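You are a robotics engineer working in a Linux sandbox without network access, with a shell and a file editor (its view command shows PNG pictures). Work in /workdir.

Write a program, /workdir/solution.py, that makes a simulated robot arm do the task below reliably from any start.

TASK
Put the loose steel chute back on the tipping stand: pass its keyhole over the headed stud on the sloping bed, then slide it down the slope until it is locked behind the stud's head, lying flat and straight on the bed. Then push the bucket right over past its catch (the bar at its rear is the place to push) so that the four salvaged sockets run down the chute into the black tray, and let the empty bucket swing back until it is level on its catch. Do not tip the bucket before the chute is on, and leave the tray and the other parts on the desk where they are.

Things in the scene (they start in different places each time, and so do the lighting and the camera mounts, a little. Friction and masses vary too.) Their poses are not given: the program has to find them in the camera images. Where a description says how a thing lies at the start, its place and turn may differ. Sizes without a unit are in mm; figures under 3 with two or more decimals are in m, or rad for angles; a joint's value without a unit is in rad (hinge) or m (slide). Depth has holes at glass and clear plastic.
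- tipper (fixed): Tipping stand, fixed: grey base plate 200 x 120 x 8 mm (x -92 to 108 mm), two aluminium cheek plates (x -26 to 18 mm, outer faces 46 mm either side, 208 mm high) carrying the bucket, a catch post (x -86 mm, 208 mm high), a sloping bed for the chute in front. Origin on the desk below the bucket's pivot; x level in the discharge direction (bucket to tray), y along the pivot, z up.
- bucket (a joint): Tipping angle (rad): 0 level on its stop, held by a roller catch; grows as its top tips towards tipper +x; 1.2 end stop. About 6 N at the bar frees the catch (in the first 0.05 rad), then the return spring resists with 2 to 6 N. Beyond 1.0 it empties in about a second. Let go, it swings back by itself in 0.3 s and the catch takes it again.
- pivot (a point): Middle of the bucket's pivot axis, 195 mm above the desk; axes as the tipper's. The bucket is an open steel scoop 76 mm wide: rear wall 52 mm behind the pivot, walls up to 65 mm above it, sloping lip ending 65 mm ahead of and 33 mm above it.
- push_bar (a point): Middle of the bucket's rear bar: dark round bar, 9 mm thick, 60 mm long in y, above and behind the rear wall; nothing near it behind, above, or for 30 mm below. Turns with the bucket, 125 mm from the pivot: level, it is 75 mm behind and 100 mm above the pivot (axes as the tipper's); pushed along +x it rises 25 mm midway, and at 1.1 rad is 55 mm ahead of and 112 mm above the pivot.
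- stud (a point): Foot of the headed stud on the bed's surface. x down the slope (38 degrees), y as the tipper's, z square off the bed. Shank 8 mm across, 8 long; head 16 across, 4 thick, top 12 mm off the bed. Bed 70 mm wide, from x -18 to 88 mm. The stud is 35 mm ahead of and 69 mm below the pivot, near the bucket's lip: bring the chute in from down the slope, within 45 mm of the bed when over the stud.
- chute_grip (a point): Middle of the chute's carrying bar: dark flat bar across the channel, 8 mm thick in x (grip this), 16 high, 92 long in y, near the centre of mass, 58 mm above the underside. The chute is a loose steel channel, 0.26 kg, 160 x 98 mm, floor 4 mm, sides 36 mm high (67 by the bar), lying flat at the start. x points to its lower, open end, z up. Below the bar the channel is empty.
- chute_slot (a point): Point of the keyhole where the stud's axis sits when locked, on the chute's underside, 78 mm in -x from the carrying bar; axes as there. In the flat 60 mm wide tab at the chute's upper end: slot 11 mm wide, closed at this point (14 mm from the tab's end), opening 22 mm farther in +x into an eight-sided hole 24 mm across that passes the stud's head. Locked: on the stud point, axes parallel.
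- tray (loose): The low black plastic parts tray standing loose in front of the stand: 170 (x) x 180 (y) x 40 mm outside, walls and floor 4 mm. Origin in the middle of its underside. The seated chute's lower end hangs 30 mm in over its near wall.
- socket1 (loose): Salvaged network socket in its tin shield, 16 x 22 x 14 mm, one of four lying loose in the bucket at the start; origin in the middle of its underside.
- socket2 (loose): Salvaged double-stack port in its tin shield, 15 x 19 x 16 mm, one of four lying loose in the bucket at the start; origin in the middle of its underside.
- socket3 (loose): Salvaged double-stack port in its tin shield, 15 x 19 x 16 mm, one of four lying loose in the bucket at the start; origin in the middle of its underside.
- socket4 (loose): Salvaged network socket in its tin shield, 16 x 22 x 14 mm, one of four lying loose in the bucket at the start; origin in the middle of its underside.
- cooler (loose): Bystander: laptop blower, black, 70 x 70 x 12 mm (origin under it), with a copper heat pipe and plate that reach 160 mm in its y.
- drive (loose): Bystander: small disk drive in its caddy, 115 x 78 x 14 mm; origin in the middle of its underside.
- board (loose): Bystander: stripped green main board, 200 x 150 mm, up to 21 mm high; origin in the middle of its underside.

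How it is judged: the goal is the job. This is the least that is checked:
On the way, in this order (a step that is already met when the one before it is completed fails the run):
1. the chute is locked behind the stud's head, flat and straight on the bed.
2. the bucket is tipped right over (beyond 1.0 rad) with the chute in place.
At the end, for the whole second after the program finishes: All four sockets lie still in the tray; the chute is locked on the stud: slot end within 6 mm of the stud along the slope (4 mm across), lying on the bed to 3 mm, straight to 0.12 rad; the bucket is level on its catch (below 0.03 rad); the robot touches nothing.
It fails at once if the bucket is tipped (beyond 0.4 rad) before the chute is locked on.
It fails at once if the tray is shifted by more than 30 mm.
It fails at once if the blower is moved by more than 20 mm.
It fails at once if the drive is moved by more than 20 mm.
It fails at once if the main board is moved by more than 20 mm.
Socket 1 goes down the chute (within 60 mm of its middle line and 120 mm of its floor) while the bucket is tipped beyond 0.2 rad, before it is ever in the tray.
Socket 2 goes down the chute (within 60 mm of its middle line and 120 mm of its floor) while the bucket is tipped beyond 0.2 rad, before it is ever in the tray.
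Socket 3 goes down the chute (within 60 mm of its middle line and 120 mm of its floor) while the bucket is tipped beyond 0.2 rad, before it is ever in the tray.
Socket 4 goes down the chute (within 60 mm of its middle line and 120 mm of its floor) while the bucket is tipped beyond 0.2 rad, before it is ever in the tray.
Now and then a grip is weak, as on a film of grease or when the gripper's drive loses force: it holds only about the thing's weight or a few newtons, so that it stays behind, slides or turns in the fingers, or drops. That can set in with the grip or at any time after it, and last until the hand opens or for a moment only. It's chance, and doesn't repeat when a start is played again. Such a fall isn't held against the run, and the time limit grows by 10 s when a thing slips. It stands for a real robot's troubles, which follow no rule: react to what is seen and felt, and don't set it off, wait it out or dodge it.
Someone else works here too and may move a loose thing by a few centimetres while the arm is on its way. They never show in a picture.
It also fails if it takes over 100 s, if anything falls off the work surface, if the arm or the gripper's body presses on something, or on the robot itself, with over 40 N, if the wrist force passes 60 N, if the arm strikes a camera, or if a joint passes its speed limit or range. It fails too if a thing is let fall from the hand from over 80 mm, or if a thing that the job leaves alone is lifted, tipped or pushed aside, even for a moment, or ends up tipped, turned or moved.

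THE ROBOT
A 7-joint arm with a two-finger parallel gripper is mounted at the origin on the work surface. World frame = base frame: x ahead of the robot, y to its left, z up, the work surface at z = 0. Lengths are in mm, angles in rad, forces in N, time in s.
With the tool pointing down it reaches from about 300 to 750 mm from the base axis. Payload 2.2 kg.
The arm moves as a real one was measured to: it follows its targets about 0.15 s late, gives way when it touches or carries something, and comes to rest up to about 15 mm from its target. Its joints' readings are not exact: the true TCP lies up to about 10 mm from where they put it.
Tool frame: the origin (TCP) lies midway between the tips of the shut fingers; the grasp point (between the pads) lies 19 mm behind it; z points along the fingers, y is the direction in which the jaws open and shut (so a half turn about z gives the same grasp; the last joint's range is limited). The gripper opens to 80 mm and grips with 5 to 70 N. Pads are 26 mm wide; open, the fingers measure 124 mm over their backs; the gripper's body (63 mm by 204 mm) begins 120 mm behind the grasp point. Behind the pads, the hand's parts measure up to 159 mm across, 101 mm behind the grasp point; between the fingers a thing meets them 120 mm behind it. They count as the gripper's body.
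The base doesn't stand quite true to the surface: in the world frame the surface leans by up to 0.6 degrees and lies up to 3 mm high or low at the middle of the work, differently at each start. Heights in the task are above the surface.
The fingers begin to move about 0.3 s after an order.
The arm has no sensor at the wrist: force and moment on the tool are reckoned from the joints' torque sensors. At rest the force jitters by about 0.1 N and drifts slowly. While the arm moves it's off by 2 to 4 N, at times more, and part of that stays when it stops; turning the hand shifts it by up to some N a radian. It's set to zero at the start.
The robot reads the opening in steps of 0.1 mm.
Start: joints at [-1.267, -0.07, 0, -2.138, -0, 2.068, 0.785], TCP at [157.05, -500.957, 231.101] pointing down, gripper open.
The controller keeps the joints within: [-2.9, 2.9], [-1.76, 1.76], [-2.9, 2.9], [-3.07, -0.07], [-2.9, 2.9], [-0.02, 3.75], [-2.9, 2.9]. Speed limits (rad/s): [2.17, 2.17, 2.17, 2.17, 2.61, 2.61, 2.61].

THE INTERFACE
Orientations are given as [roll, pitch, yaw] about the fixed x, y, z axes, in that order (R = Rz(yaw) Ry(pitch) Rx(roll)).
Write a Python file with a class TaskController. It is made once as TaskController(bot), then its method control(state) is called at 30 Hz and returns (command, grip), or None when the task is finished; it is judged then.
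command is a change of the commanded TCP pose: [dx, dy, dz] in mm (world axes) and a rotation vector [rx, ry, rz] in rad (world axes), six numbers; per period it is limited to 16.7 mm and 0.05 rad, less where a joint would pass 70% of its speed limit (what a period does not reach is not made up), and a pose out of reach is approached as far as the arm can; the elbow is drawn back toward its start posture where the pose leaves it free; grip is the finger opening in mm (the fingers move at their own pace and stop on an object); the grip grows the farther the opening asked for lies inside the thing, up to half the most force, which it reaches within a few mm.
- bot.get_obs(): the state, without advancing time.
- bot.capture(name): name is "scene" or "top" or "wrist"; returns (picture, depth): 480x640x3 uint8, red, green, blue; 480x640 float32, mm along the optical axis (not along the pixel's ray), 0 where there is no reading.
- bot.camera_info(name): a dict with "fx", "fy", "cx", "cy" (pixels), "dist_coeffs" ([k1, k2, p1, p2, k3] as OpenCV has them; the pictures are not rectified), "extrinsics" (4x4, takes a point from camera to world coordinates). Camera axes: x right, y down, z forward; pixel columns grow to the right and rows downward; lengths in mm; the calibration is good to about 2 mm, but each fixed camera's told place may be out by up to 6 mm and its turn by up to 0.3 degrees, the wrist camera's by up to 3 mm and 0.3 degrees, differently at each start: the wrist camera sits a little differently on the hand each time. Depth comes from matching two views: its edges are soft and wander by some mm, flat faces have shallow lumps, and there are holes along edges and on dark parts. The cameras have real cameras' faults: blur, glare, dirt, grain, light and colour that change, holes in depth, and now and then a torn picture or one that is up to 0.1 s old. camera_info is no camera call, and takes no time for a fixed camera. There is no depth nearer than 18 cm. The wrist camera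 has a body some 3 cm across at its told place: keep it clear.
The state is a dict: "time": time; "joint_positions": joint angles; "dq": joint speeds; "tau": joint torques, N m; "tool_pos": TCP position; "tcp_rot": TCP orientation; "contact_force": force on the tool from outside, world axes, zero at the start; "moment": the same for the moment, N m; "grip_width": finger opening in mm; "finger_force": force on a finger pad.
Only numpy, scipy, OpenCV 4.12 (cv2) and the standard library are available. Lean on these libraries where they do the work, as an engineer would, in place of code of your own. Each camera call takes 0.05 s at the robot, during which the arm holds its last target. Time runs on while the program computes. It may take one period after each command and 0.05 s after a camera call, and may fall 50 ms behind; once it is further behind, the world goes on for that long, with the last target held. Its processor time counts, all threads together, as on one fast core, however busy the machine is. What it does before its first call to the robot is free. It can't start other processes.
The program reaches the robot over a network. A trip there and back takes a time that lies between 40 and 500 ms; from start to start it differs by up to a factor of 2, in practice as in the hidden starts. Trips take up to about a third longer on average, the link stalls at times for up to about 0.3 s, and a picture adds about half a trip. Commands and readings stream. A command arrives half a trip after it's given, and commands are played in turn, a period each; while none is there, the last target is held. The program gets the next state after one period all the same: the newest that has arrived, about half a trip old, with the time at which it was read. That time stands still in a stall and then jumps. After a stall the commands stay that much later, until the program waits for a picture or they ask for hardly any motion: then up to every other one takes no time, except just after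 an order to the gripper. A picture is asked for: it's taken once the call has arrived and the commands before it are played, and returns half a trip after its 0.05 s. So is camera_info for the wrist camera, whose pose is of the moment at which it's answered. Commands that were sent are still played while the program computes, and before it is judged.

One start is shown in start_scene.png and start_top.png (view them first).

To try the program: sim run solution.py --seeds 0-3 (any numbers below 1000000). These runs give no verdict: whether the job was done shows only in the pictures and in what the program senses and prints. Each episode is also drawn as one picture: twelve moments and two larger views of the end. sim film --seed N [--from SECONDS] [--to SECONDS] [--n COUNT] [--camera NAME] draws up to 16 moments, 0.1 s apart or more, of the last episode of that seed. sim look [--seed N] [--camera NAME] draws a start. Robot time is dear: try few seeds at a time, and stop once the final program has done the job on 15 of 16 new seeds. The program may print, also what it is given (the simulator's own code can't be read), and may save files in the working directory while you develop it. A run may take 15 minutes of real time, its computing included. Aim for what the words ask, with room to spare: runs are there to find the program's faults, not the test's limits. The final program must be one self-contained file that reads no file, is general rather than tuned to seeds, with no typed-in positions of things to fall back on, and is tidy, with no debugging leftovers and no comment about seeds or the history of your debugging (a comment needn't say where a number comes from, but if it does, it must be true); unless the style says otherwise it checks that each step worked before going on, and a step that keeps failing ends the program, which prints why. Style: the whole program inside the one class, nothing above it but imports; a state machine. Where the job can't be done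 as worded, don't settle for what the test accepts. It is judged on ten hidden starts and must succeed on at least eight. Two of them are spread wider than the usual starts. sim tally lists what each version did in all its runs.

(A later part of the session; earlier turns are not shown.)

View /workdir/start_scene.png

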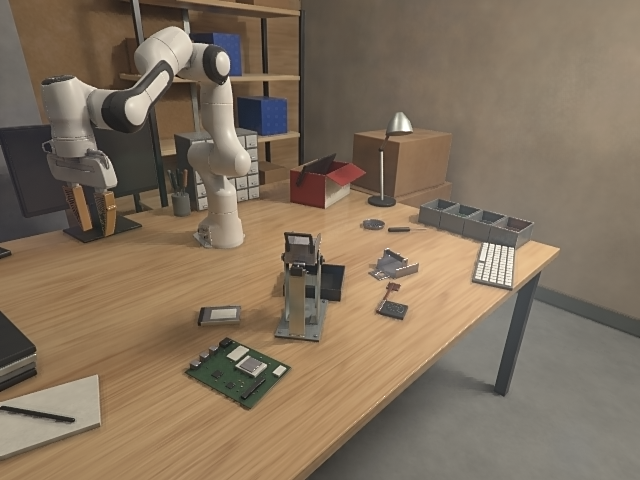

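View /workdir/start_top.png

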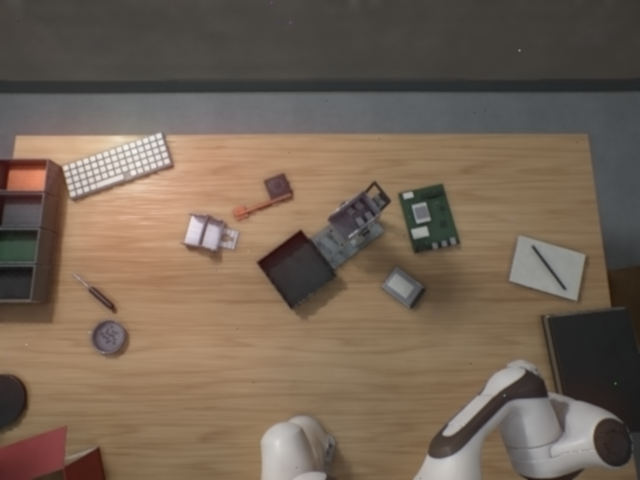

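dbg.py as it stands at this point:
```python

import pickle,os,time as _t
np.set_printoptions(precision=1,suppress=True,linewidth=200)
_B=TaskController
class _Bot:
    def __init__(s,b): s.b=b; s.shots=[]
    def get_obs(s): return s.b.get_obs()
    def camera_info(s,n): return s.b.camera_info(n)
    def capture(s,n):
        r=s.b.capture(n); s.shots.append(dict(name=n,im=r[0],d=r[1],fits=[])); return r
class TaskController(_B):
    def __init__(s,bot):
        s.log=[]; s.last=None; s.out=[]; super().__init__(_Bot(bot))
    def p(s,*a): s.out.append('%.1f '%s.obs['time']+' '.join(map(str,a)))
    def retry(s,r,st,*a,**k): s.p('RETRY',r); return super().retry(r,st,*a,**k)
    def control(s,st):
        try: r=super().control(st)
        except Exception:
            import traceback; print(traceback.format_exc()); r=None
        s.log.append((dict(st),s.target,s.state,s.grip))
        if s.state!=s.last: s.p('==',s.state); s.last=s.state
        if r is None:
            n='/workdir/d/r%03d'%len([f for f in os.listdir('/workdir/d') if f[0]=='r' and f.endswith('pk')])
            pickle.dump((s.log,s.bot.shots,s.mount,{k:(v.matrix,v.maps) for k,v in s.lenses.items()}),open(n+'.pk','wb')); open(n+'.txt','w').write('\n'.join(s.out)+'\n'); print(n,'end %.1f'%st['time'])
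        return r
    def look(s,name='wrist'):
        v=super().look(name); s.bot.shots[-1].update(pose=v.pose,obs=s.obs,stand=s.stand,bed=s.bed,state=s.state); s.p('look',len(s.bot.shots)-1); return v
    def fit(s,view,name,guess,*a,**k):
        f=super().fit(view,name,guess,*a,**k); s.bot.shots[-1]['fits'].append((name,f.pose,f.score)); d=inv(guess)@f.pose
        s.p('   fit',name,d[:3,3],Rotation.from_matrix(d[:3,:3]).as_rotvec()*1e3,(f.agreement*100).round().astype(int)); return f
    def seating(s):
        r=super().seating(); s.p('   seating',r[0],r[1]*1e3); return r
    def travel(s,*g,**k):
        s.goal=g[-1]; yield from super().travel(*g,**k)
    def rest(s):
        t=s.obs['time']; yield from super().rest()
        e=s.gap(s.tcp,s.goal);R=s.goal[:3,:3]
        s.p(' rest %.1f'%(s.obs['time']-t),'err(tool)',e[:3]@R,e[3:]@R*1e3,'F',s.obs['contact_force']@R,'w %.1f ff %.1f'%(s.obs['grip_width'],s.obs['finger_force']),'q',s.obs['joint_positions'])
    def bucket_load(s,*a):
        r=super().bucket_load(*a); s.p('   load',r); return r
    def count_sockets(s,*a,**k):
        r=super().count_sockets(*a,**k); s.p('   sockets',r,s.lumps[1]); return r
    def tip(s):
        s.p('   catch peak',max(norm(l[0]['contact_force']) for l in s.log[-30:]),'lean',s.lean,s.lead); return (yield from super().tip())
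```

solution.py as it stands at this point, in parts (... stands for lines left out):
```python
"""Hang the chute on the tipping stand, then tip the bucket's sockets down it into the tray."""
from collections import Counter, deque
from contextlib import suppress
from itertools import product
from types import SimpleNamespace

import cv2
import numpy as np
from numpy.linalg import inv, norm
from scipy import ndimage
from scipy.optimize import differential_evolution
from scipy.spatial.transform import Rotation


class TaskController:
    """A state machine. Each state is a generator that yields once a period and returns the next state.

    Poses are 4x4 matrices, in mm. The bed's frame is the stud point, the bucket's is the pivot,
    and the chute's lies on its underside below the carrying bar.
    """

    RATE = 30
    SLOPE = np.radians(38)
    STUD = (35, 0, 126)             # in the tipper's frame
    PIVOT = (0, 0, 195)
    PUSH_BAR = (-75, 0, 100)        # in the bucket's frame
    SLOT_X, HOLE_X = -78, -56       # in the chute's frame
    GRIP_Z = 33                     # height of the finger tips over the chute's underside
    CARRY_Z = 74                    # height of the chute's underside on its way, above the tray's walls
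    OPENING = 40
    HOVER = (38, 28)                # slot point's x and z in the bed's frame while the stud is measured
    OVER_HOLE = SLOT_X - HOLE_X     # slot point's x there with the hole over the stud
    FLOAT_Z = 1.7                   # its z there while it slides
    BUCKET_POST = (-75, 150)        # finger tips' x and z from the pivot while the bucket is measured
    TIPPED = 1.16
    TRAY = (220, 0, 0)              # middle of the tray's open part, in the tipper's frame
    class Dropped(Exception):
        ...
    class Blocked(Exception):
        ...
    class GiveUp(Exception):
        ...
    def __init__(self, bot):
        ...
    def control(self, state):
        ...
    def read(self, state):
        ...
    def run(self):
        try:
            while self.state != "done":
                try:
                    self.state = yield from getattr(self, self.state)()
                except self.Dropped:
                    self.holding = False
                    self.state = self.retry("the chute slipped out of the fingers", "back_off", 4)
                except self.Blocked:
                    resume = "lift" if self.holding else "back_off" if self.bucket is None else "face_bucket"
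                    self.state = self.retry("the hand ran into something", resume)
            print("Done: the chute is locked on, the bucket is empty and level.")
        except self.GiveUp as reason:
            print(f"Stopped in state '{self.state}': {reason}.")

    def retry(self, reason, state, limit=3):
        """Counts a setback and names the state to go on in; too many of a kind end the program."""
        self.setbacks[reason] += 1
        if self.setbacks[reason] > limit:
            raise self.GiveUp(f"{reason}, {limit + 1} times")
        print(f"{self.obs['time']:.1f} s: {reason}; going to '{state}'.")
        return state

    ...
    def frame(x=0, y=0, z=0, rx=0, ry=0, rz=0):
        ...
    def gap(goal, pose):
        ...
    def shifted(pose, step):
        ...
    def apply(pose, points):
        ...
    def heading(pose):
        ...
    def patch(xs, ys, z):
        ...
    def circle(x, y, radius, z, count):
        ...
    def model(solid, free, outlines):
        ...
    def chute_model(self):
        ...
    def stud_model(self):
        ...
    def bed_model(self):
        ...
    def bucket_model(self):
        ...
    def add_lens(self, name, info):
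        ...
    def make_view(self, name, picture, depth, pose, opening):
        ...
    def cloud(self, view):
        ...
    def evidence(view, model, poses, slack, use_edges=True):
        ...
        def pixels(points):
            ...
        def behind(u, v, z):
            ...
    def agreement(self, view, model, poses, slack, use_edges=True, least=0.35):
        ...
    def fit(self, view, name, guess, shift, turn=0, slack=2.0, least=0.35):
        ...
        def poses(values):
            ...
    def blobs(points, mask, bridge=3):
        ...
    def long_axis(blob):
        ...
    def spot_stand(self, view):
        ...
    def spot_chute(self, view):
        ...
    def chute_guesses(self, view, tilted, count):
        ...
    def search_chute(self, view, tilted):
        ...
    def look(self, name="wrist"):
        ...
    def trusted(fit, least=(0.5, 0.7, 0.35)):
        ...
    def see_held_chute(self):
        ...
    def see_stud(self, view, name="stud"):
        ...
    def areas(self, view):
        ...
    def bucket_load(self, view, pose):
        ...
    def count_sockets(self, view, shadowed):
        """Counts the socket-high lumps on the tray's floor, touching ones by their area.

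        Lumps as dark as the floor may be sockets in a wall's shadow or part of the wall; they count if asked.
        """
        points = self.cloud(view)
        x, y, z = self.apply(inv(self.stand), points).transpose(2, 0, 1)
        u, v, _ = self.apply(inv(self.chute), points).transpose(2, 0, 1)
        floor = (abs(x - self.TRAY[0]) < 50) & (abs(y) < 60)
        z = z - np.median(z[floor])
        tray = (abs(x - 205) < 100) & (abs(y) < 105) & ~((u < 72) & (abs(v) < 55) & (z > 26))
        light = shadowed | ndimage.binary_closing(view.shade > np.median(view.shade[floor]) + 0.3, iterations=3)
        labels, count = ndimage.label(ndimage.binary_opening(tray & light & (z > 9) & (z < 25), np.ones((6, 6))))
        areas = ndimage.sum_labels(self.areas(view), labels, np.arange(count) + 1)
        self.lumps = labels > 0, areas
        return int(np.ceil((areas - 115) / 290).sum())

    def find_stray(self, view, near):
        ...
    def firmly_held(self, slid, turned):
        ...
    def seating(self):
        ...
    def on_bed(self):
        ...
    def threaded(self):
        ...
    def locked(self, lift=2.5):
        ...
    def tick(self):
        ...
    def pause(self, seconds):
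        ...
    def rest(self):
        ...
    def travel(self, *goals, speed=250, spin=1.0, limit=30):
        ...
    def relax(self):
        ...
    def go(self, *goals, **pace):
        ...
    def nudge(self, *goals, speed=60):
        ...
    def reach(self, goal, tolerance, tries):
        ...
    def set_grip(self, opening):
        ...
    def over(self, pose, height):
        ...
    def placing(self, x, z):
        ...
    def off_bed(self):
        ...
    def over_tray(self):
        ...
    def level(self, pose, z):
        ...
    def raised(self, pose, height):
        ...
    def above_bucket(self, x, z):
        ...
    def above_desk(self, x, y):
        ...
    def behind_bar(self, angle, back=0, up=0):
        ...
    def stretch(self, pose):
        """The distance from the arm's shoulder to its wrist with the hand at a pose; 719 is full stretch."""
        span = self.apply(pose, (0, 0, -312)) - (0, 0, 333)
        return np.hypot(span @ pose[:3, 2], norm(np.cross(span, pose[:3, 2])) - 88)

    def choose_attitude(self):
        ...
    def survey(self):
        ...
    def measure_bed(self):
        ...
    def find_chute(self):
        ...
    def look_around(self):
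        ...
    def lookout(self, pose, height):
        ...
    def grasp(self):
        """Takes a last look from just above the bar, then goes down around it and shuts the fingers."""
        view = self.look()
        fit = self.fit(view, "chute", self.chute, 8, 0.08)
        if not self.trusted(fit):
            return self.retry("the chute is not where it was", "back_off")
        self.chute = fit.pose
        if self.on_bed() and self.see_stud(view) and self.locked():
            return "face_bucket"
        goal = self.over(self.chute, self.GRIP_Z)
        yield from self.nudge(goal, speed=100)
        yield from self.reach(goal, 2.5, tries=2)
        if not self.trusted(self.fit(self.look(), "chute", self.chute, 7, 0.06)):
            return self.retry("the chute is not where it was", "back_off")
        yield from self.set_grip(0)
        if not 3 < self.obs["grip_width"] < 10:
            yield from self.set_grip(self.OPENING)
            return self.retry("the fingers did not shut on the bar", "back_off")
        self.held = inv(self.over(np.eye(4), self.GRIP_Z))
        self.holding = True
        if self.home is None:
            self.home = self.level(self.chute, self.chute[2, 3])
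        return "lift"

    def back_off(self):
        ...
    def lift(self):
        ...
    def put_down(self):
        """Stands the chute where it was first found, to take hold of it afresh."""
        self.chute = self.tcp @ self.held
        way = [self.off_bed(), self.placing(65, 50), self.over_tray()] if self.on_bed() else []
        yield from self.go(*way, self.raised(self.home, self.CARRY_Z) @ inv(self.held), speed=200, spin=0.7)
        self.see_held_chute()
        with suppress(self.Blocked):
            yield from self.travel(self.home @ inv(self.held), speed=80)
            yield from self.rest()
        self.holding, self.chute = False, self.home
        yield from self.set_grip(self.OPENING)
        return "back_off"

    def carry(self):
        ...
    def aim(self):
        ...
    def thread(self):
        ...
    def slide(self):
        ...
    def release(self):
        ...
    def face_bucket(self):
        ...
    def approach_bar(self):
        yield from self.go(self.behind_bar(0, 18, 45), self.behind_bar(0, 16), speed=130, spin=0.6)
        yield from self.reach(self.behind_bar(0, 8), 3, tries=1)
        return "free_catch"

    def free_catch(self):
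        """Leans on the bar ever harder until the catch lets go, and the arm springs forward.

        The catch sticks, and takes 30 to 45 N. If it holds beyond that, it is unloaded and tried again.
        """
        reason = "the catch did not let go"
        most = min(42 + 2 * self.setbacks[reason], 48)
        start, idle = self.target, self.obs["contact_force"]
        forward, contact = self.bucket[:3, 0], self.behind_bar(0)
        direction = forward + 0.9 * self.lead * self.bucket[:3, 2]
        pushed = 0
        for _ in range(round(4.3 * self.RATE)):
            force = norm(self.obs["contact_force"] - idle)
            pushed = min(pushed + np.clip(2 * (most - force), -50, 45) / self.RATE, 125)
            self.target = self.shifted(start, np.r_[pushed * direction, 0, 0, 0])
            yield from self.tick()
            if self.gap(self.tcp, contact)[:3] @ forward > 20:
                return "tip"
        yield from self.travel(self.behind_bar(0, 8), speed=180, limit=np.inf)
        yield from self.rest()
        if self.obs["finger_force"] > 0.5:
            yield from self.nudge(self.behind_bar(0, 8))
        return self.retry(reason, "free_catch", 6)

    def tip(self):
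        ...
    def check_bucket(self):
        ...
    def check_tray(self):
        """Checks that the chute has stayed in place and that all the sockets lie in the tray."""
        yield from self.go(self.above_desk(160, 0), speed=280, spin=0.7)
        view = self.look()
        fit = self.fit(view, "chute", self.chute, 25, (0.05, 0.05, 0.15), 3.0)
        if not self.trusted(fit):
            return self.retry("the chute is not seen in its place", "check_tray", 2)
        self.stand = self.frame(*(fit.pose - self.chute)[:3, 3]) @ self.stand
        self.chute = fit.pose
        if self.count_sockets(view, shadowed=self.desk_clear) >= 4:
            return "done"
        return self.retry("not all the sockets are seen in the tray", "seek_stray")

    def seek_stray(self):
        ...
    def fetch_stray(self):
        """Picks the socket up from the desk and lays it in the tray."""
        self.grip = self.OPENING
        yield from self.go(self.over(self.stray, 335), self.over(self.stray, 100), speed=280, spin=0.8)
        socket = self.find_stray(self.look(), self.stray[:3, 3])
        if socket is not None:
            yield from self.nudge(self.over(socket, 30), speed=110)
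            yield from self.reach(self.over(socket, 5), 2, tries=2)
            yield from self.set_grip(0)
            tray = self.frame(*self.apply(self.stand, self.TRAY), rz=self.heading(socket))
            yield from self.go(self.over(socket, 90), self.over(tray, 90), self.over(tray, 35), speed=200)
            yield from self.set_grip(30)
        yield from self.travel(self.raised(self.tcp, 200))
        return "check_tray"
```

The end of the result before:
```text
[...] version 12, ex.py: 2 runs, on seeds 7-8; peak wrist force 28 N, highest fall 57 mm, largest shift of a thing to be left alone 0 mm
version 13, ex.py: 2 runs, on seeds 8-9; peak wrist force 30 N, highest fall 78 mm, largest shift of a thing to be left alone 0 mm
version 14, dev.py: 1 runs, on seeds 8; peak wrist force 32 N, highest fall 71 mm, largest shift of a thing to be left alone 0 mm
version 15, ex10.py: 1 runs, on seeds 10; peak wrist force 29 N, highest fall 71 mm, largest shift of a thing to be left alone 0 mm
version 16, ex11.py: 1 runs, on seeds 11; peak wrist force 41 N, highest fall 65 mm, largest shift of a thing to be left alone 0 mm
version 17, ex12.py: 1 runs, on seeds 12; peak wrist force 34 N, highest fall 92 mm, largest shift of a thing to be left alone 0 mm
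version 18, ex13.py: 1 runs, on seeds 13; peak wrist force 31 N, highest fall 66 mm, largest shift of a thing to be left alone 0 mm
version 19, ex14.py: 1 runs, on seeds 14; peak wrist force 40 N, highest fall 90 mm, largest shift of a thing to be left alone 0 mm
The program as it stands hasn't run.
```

```bash
cd /workdir && cat > chk.py <<'E'
import pickle,numpy as np,glob
np.set_printoptions(precision=1,suppress=True,linewidth=200)
for f in sorted(glob.glob('d/r0*.pk'))[-14:]:
    log,shots,*_=pickle.load(open(f,'rb'))
    B=[p for s in shots for n,p,_ in s['fits'] if n=='bucket']
    idx=[i for i,l in enumerate(log) if l[2]=='free_catch']
    if not B or not idx: continue
    R=B[1][:3,:3]; F0=np.array(log[idx[0]][0]['contact_force'])
    F=np.array([(F0-np.array(log[i][0]['contact_force']))@R for i in idx]); k=np.linalg.norm(F,axis=1).argmax()
    P=np.array([(np.array(log[i][0]['tool_pos'])-B[1][:3,3])@R for i in idx])
    print(f,'push on bar',F[k],'tangential %.1f'%(F[k]@[.8,0,.6]),'tip moved',P[k]-P[0],'ff',log[idx[k]][0]['finger_force'])
E
python3 chk.py
```

```text
d/r011.pk push on bar [28.3  3.5  7.9] tangential 27.4 tip moved [15.3 -3.4  7.3] ff 14.790563257411122
d/r012.pk push on bar [39.9  8.1  9.5] tangential 37.6 tip moved [19.3 -1.4 10.8] ff 19.981379248201847
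d/r013.pk push on bar [40.   2.9  9.7] tangential 37.8 tip moved [17.4 -2.4 11. ] ff 21.226010229438543
d/r015.pk push on bar [26.6  3.8 10.4] tangential 27.5 tip moved [15.5 -2.8 10.5] ff 13.993311231024563
d/r016.pk push on bar [26.3  3.9  9.7] tangential 26.8 tip moved [15.5 -1.8 10. ] ff 13.977468218654394
d/r017.pk push on bar [27.5  2.6 10.5] tangential 28.3 tip moved [15.8 -2.3 10.5] ff 13.820866020396352
d/r018.pk push on bar [29.7  3.6 11.6] tangential 30.8 tip moved [15.6 -2.3 10.7] ff 15.858434778638184
d/r019.pk push on bar [24.   2.8 10.7] tangential 25.6 tip moved [14.1 -5.   8.7] ff 13.616061815991998
d/r020.pk push on bar [38.4  3.  16.4] tangential 40.6 tip moved [17.1 -3.3 12.9] ff 19.9024092592299
d/r021.pk push on bar [29.6  2.7 10.7] tangential 30.1 tip moved [17.8 -5.  10.4] ff 15.857424885034561
d/r022.pk push on bar [29.3  5.2 12.1] tangential 30.7 tip moved [14.2 -3.   8.7] ff 15.34804071765393
d/r023.pk push on bar [35.7  7.7 16.1] tangential 38.2 tip moved [20.5 -1.6 12.8] ff 19.11730008199811
```

```bash
cd /workdir && python3 - <<'E'
s=open('solution.py').read()
def rep(a,b):
    global s
    assert s.count(a)==1,(s.count(a),a); s=s.replace(a,b)
rep('"""Hang the chute on the tipping stand, then tip the bucket\'s sockets down it into the tray."""\n','')
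rep('''    """A state machine. Each state is a generator that yields once a period and returns the next state.

''','''    """Hangs the chute on the tipping stand, then tips the bucket's sockets down it into the tray.

    A state machine: each state is a generator that yields once a period and returns the next state.
''')
rep('        self.lumps = labels > 0, areas\n','')
rep('''                    resume = "lift" if self.holding else "back_off" if self.bucket is None else "face_bucket"
                    self.state = self.retry("the hand ran into something", resume)
            print("Done: the chute is locked on, the bucket is empty and level.")
''','''                    self.state = self.retry("the hand ran into something", self.state_after_block())
            print(f"{self.obs['time']:.1f} s: done. The chute is on, the bucket level, the sockets in the tray.")
''')
rep('''    def retry(self, reason''','''    def state_after_block(self):
        if self.holding:
            return "lift"
        if self.bucket is None:
            return "back_off"
        return "check_tray" if self.state in ("check_tray", "seek_stray", "fetch_stray") else "face_bucket"

    def retry(self, reason''')
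rep('''take hold of it afresh."""
        self.chute = self.tcp @ self.held
''','''take hold of it afresh."""
''')
rep("The catch sticks, and takes 30 to 45 N. If it holds beyond that, it is unloaded and tried again.",
    "The catch sticks, at times beyond 40 N. The push is capped; if it holds, it is unloaded and tried again.")
rep('Checks that the chute has stayed in place and that','Checks that the chute is still on the stand and that')
rep('''            yield from self.set_grip(0)
            tray = self.frame(*self.apply(self.stand, self.TRAY), rz=self.heading(socket))
            yield from self.go(self.over(socket, 90), self.over(tray, 90), self.over(tray, 35), speed=200)
            yield from self.set_grip(30)
''','''            yield from self.set_grip(0)
            if self.obs["grip_width"] > 10:
                tray = self.frame(*self.apply(self.stand, self.TRAY), rz=self.heading(socket))
                yield from self.go(self.over(socket, 90), self.over(tray, 90), self.over(tray, 35), speed=200)
            yield from self.set_grip(30)
''')
rep("719 is full stretch","full stretch is about 720")
open('solution.py','w').write(s)
d=open('dbg.py').read().replace(",r,s.lumps[1])",",r)");open('dbg.py','w').write(d)
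E
python3 -m pyflakes solution.py; awk 'length>120' solution.py; head -25 solution.py; sim run solution.py --seeds 100-103
```

```text
from collections import Counter, deque
from contextlib import suppress
from itertools import product
from types import SimpleNamespace

import cv2
import numpy as np
from numpy.linalg import inv, norm
from scipy import ndimage
from scipy.optimize import differential_evolution
from scipy.spatial.transform import Rotation


class TaskController:
    """Hangs the chute on the tipping stand, then tips the bucket's sockets down it into the tray.

    A state machine: each state is a generator that yields once a period and returns the next state.
    Poses are 4x4 matrices, in mm. The bed's frame is the stud point, the bucket's is the pivot,
    and the chute's lies on its underside below the carrying bar.
    """

    RATE = 30
    SLOPE = np.radians(38)
    STUD = (35, 0, 126)             # in the tipper's frame
    PIVOT = (0, 0, 195)
seed 100: ran (52.5 s, 0.96 s of it while the program computed)
  peaks (forces smoothed over 0.04 s; joint_speed as a share of its limit): {'wrist_N': 29.35, 'joint_speed': 0.59}
  printed:
    51.0 s: done. The chute is on, the bucket level, the sockets in the tray.
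seed 101: ran (54.98 s, 0.98 s of it while the program computed)
  peaks (forces smoothed over 0.04 s; joint_speed as a share of its limit): {'wrist_N': 29.39, 'joint_speed': 0.6}
  printed:
    53.5 s: done. The chute is on, the bucket level, the sockets in the tray.
seed 102: ran (53.45 s, 0.89 s of it while the program computed)
  peaks (forces smoothed over 0.04 s; joint_speed as a share of its limit): {'wrist_N': 29.84, 'joint_speed': 0.56}; upsets: ['chute was moved 26 mm at 8.0 s']
  printed:
    52.0 s: done. The chute is on, the bucket level, the sockets in the tray.
seed 103: ran (69.23 s, 1.2 s of it while the program computed)
  peaks (forces smoothed over 0.04 s; joint_speed as a share of its limit): {'wrist_N': 32.89, 'joint_speed': 0.65}; upsets: ['chute was moved 18 mm at 8.7 s']
  printed:
    56.7 s: not all the sockets are seen in the tray; going to 'seek_stray'.
    65.9 s: no socket is seen on the desk either; going to 'check_tray'.
    67.7 s: done. The chute is on, the bucket level, the sockets in the tray.
seed 100 drawn, picture: /workdir/pics/film_41_100.png
seed 101 drawn, picture: /workdir/pics/film_41_101.png
seed 102 drawn, picture: /workdir/pics/film_41_102.png
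seed 103 drawn, picture: /workdir/pics/film_41_103.png
4 run
```

View /workdir/pics/film_41_103.png

View /workdir/pics/film_41_100.png

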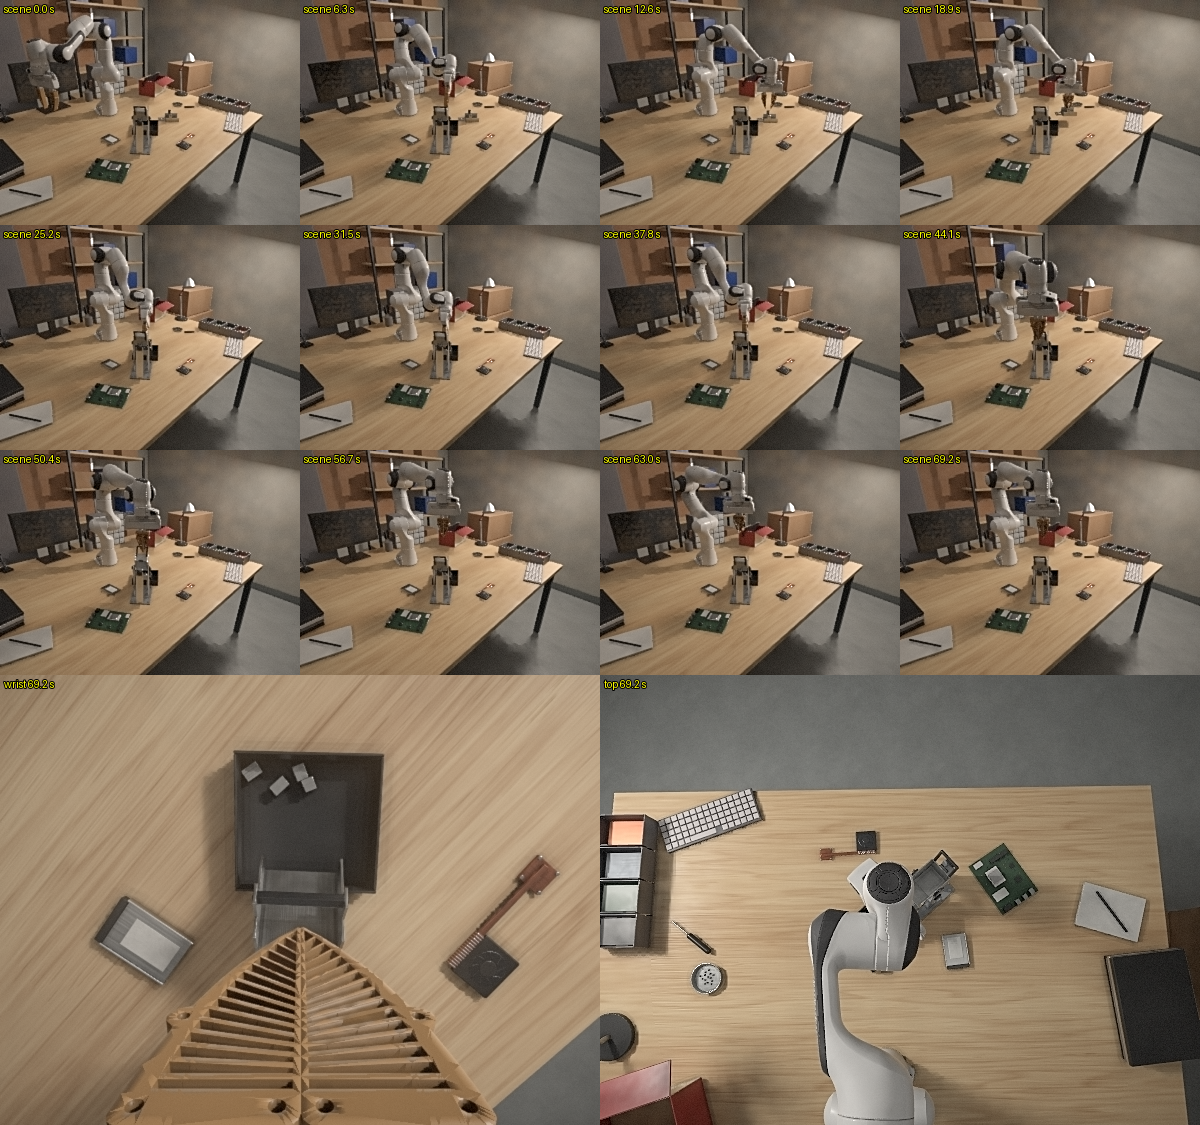

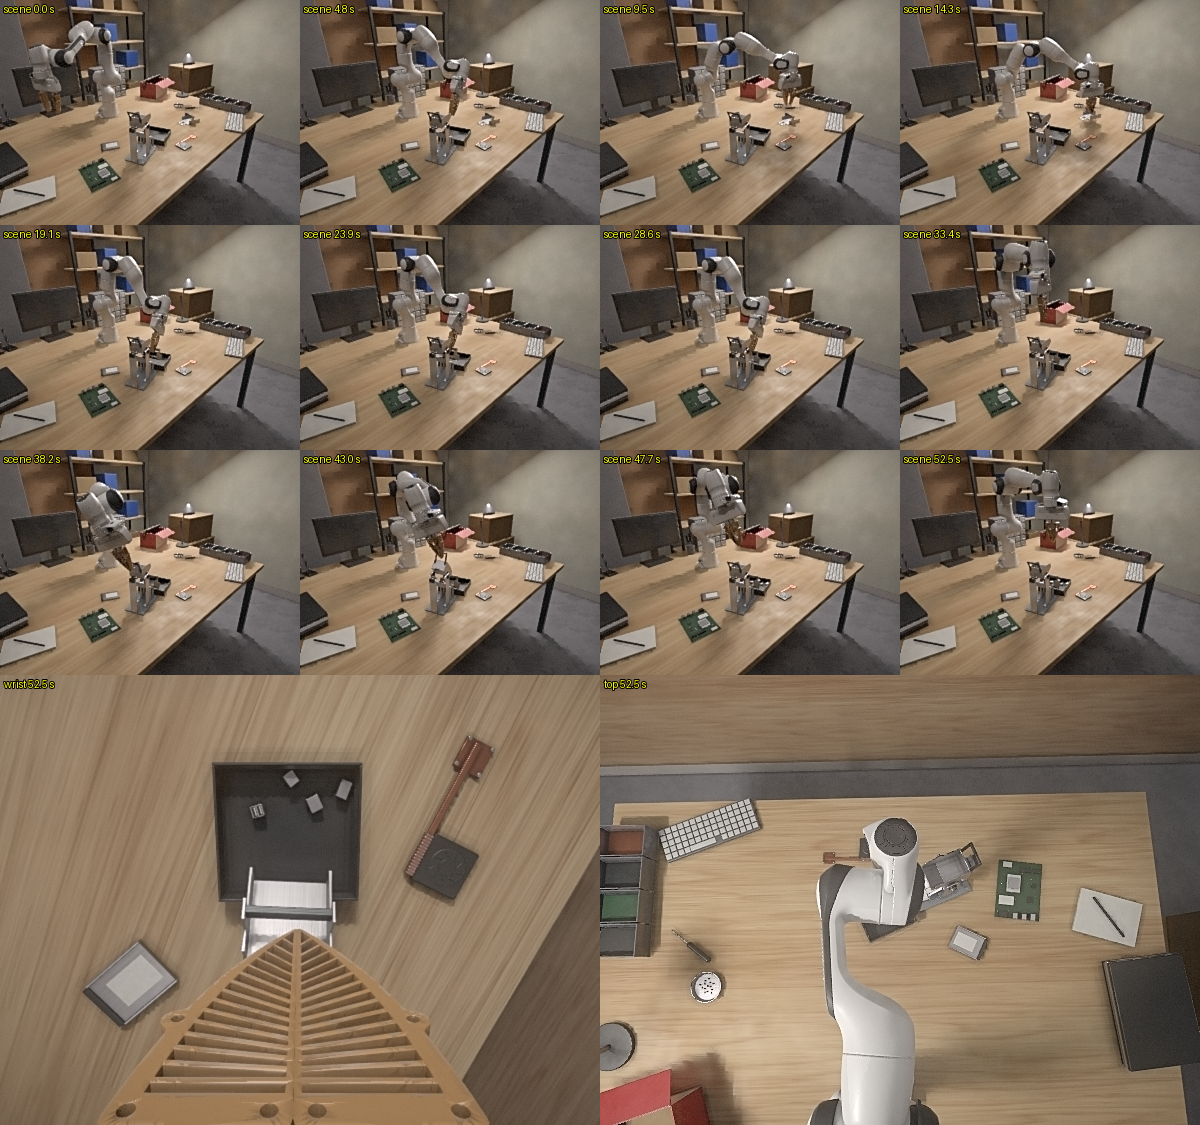

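```bash
cd /workdir && sim run solution.py --seeds 104-107
cat > ends.py <<'E'
import cv2,glob,sys,numpy as np
T=[]
for s in sys.argv[1:]:
    f=max(glob.glob(f'pics/film_*_{s}.png'),key=lambda f:int(f.split('_')[1])); im=cv2.imread(f)
    w=im[675:1125,0:600].copy(); w[300:450,0:200]=cv2.resize(im[450:675,900:1200][60:195,60:240],(200,150)); w[300:,400:]=im[675+130:675+280,830:1030]
    cv2.putText(w,s,(520,30),0,.9,(0,255,255),2); T.append(w)
while len(T)%3: T.append(0*T[0])
cv2.imwrite('a.png',np.vstack([np.hstack(T[i:i+3]) for i in range(0,len(T),3)]))
E
python3 ends.py 101 102 104 105 106 107
```

View /workdir/a.png

```text
seed 104: ran (51.96 s, 1.18 s of it while the program computed)
  peaks (forces smoothed over 0.04 s; joint_speed as a share of its limit): {'wrist_N': 40.97, 'joint_speed': 0.54}
  printed:
    50.5 s: done. The chute is on, the bucket level, the sockets in the tray.
seed 105: ran (61.98 s, 1.41 s of it while the program computed)
  peaks (forces smoothed over 0.04 s; joint_speed as a share of its limit): {'wrist_N': 40.94, 'joint_speed': 0.65}; upsets: ['chute was moved 29 mm at 8.0 s']
  printed:
    32.7 s: the chute does not lie locked; going to 'grasp'.
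    60.5 s: done. The chute is on, the bucket level, the sockets in the tray.
seed 106: ran (64.57 s, 1.06 s of it while the program computed)
  peaks (forces smoothed over 0.04 s; joint_speed as a share of its limit): {'wrist_N': 42.34, 'joint_speed': 0.63}
  printed:
    51.4 s: the catch did not let go; going to 'free_catch'.
    63.0 s: done. The chute is on, the bucket level, the sockets in the tray.
seed 107: ran (56.42 s, 1.08 s of it while the program computed)
  peaks (forces smoothed over 0.04 s; joint_speed as a share of its limit): {'wrist_N': 28.18, 'joint_speed': 0.66}
  printed:
    55.0 s: done. The chute is on, the bucket level, the sockets in the tray.
seed 104 drawn, picture: /workdir/pics/film_45_104.png
seed 105 drawn, picture: /workdir/pics/film_45_105.png
seed 106 drawn, picture: /workdir/pics/film_45_106.png
seed 107 drawn, picture: /workdir/pics/film_45_107.png
4 run
```

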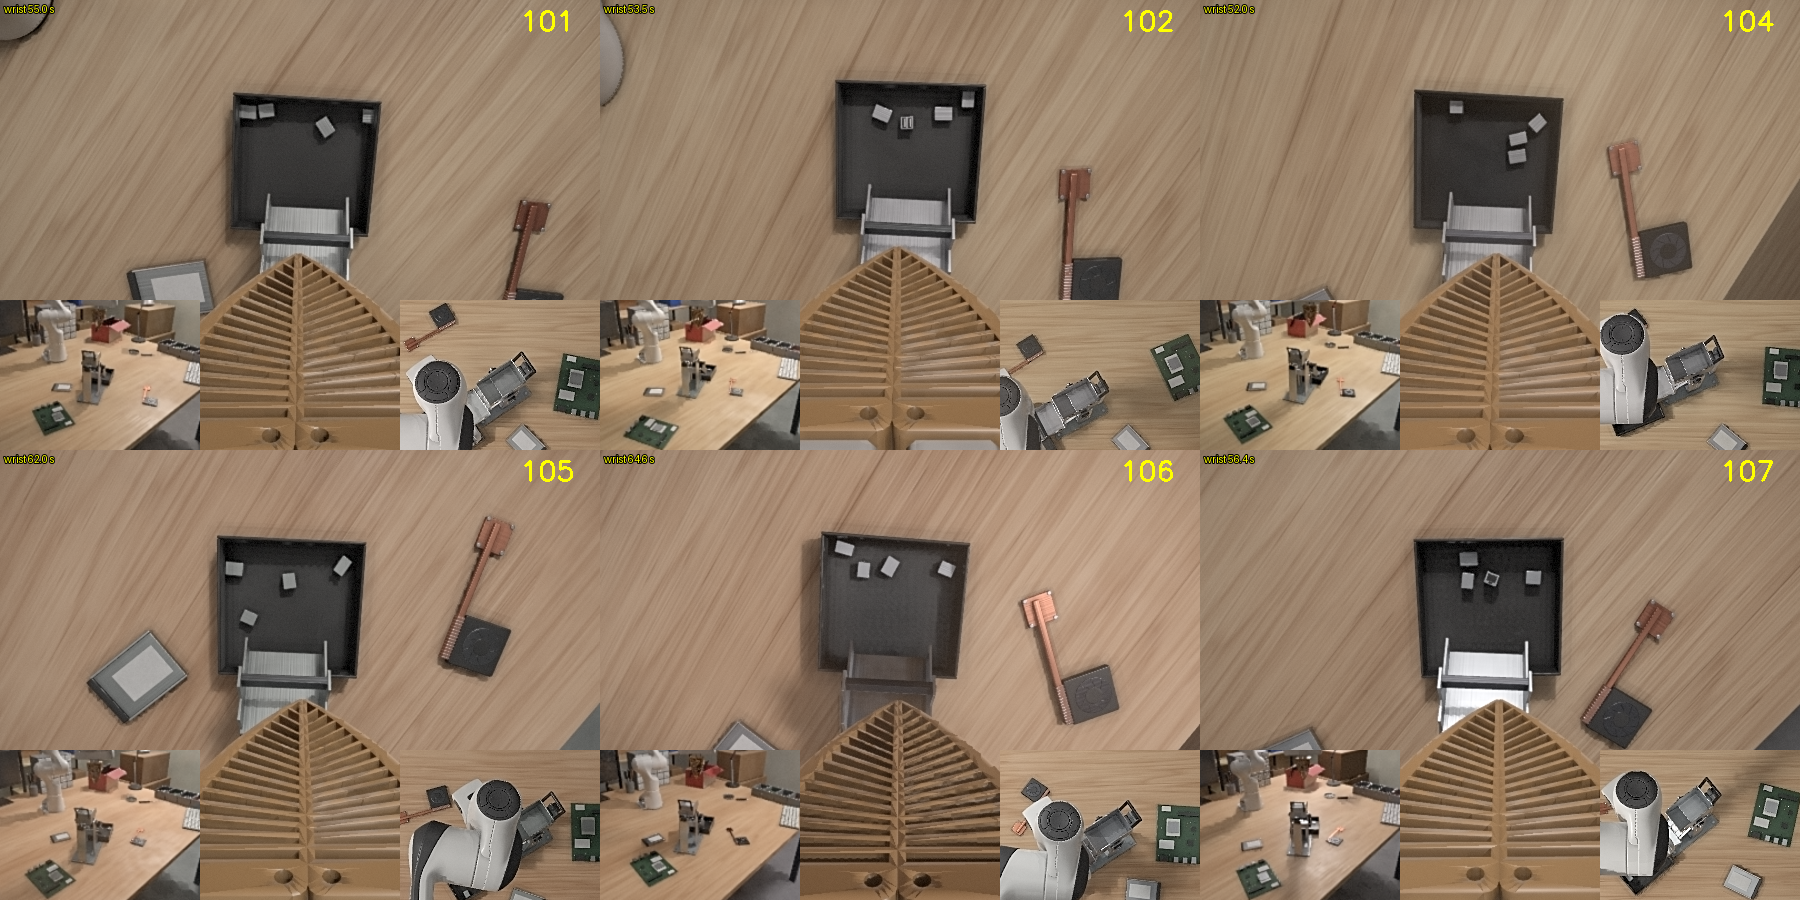

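```bash
cd /workdir && sim film --seed 105 --from 28 --to 41 --n 12 --camera wrist; sim run solution.py --seeds 108-111
```

```text
picture: /workdir/pics/part_11_105.png
seed 108: ran (52.15 s, 1.08 s of it while the program computed)
  peaks (forces smoothed over 0.04 s; joint_speed as a share of its limit): {'wrist_N': 28.54, 'joint_speed': 0.65}; upsets: ['chute was moved 27 mm at 7.9 s']
  printed:
    50.7 s: done. The chute is on, the bucket level, the sockets in the tray.
seed 109: ran (54.43 s, 1.21 s of it while the program computed)
  peaks (forces smoothed over 0.04 s; joint_speed as a share of its limit): {'wrist_N': 36.26, 'joint_speed': 0.51}
  printed:
    52.9 s: done. The chute is on, the bucket level, the sockets in the tray.
seed 110: ran (52.65 s, 1.04 s of it while the program computed)
  peaks (forces smoothed over 0.04 s; joint_speed as a share of its limit): {'wrist_N': 26.4, 'joint_speed': 0.57}
  printed:
    51.2 s: done. The chute is on, the bucket level, the sockets in the tray.
seed 111: ran (57.81 s, 1.1 s of it while the program computed)
  peaks (forces smoothed over 0.04 s; joint_speed as a share of its limit): {'wrist_N': 31.68, 'joint_speed': 0.65}
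  printed:
    56.3 s: done. The chute is on, the bucket level, the sockets in the tray.
seed 108 drawn, picture: /workdir/pics/film_49_108.png
seed 109 drawn, picture: /workdir/pics/film_49_109.png
seed 110 drawn, picture: /workdir/pics/film_49_110.png
seed 111 drawn, picture: /workdir/pics/film_49_111.png
4 run
```

View /workdir/pics/part_11_105.png

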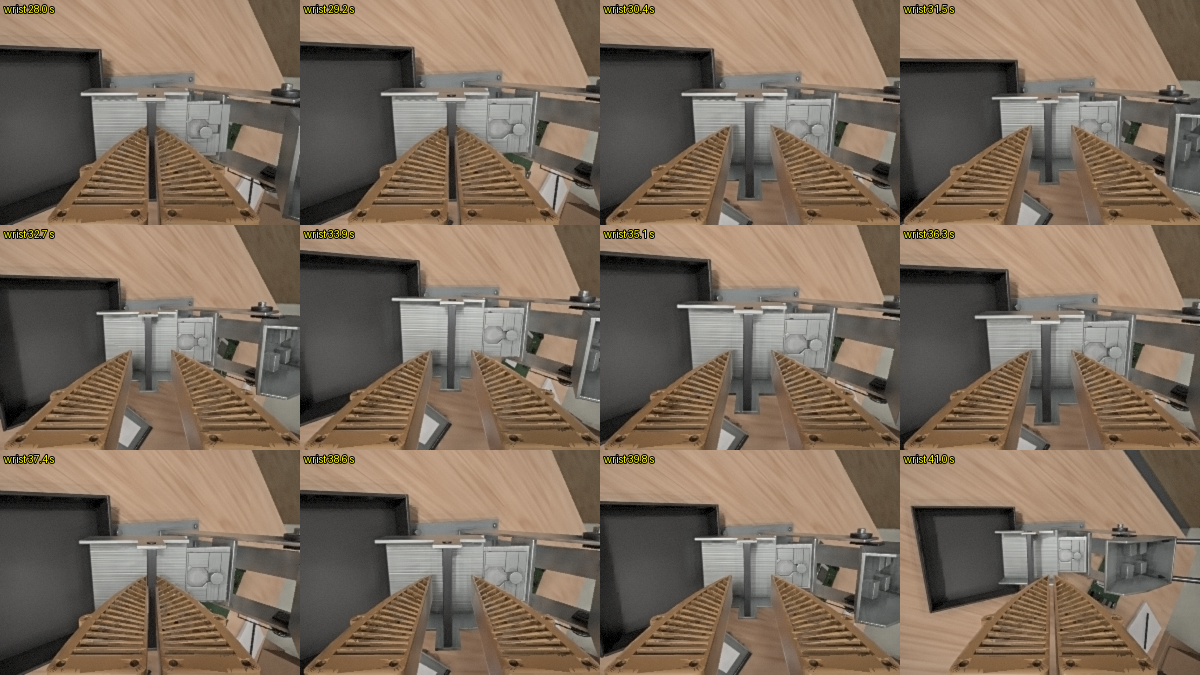

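```bash
cd /workdir && sim run solution.py --seeds 112-115; python3 ends.py 108 109 110 111 112 113 114 115; sim tally | tail -4
```

View /workdir/a.png

```text
seed 112: ran (55.45 s, 1.07 s of it while the program computed)
  peaks (forces smoothed over 0.04 s; joint_speed as a share of its limit): {'wrist_N': 31.39, 'joint_speed': 0.54}
  printed:
    53.9 s: done. The chute is on, the bucket level, the sockets in the tray.
seed 113: ran (64.58 s, 1.07 s of it while the program computed)
  peaks (forces smoothed over 0.04 s; joint_speed as a share of its limit): {'wrist_N': 36.76, 'joint_speed': 0.61}
  printed:
    52.3 s: not all the sockets are seen in the tray; going to 'seek_stray'.
    61.5 s: no socket is seen on the desk either; going to 'check_tray'.
    63.2 s: done. The chute is on, the bucket level, the sockets in the tray.
seed 114: ran (52.03 s, 0.78 s of it while the program computed)
  peaks (forces smoothed over 0.04 s; joint_speed as a share of its limit): {'wrist_N': 32.64, 'joint_speed': 0.61}
  printed:
    50.6 s: done. The chute is on, the bucket level, the sockets in the tray.
seed 115: ran (54.33 s, 0.77 s of it while the program computed)
  peaks (forces smoothed over 0.04 s; joint_speed as a share of its limit): {'wrist_N': 37.4, 'joint_speed': 0.64}
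  printed:
    52.9 s: done. The chute is on, the bucket level, the sockets in the tray.
seed 112 drawn, picture: /workdir/pics/film_53_112.png
seed 113 drawn, picture: /workdir/pics/film_53_113.png
seed 114 drawn, picture: /workdir/pics/film_53_114.png
seed 115 drawn, picture: /workdir/pics/film_53_115.png
4 run
version 17, ex12.py: 1 runs, on seeds 12; peak wrist force 34 N, highest fall 92 mm, largest shift of a thing to be left alone 0 mm
version 18, ex13.py: 1 runs, on seeds 13; peak wrist force 31 N, highest fall 66 mm, largest shift of a thing to be left alone 0 mm
version 19, ex14.py: 1 runs, on seeds 14; peak wrist force 40 N, highest fall 90 mm, largest shift of a thing to be left alone 0 mm
version 20, solution.py as it stands: 16 runs, on seeds 100-115; peak wrist force 42 N, highest fall 92 mm, largest shift of a thing to be left alone 1 mm
```

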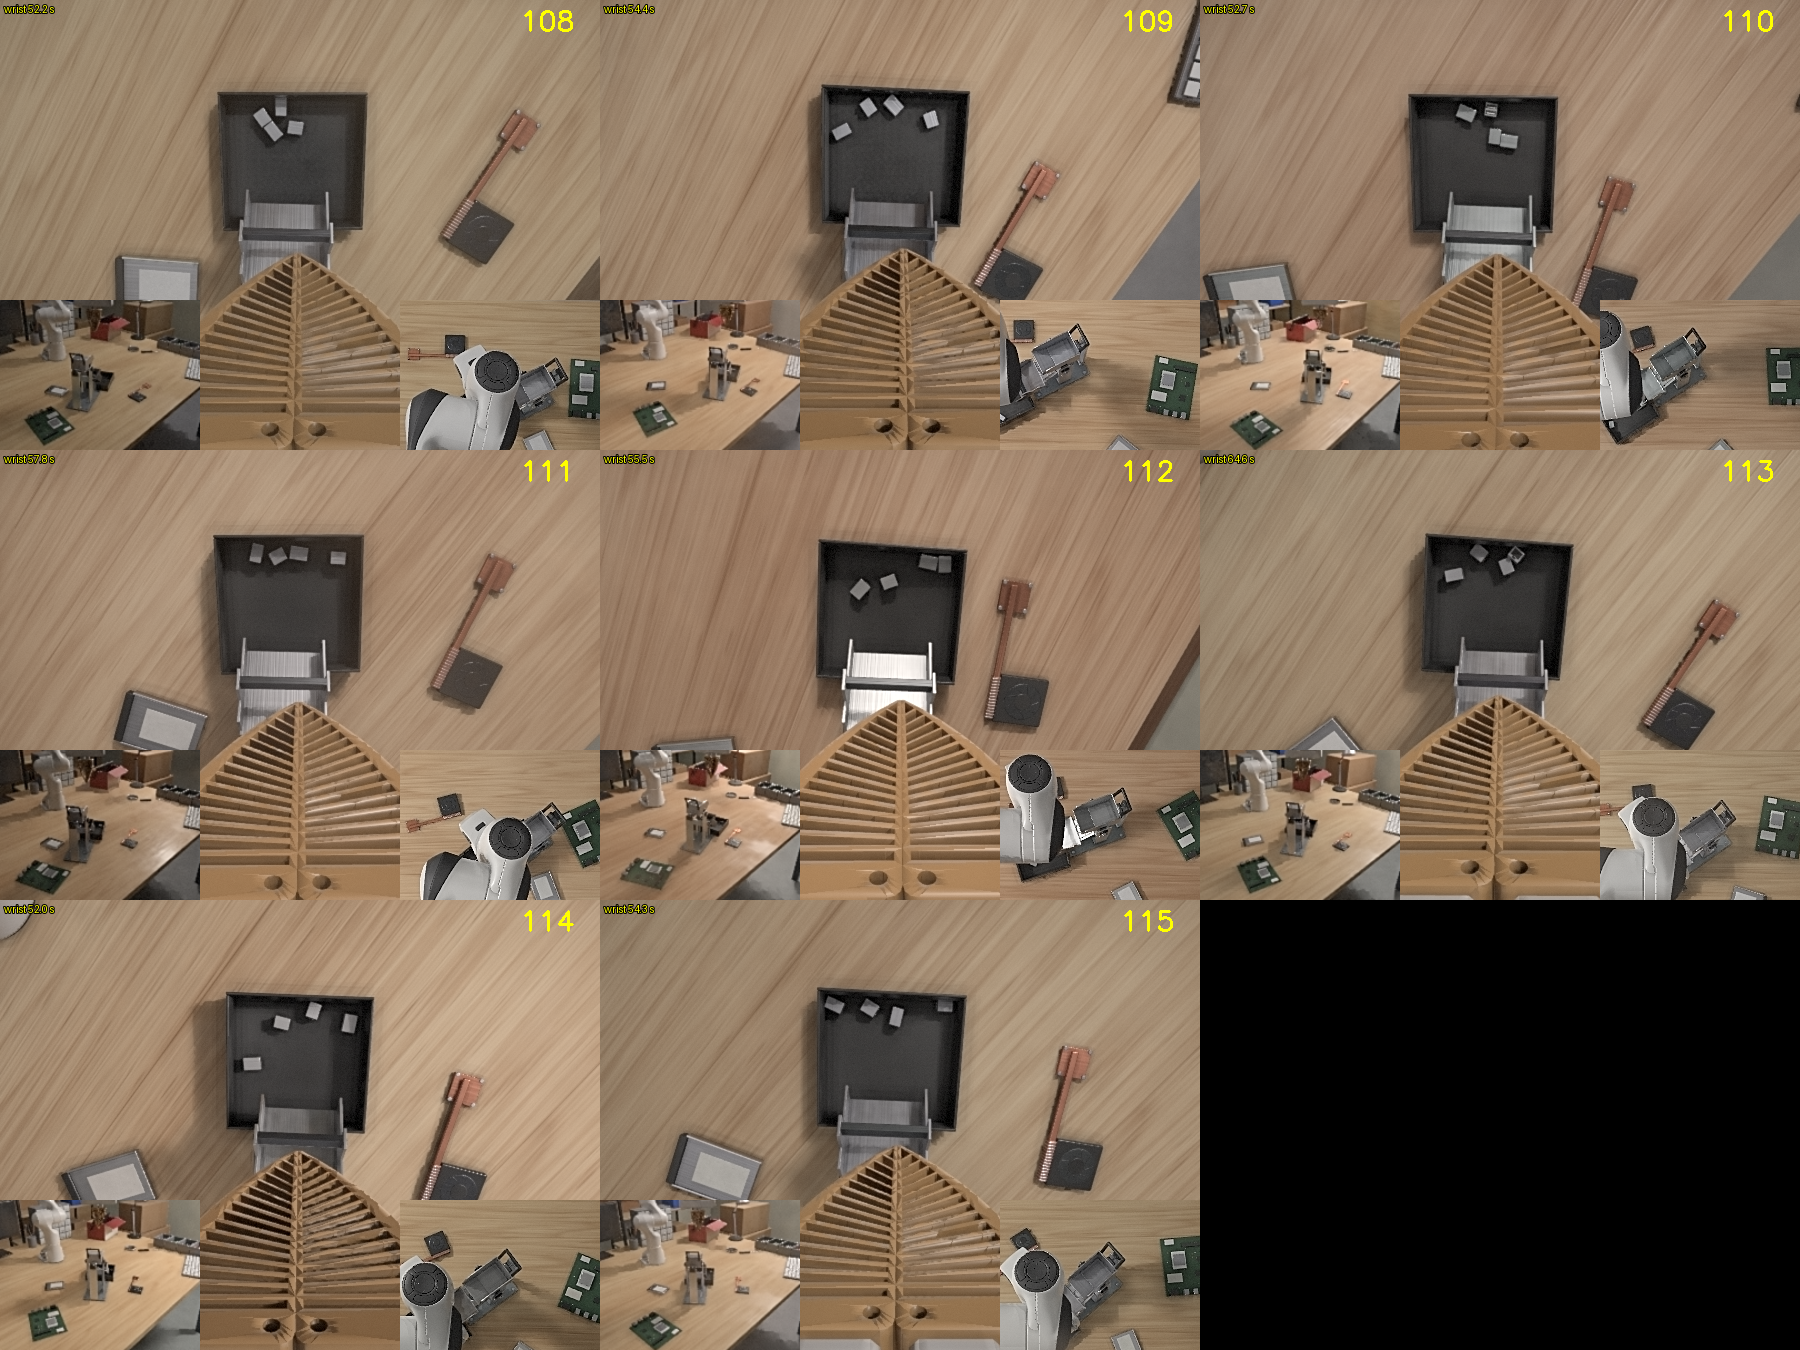

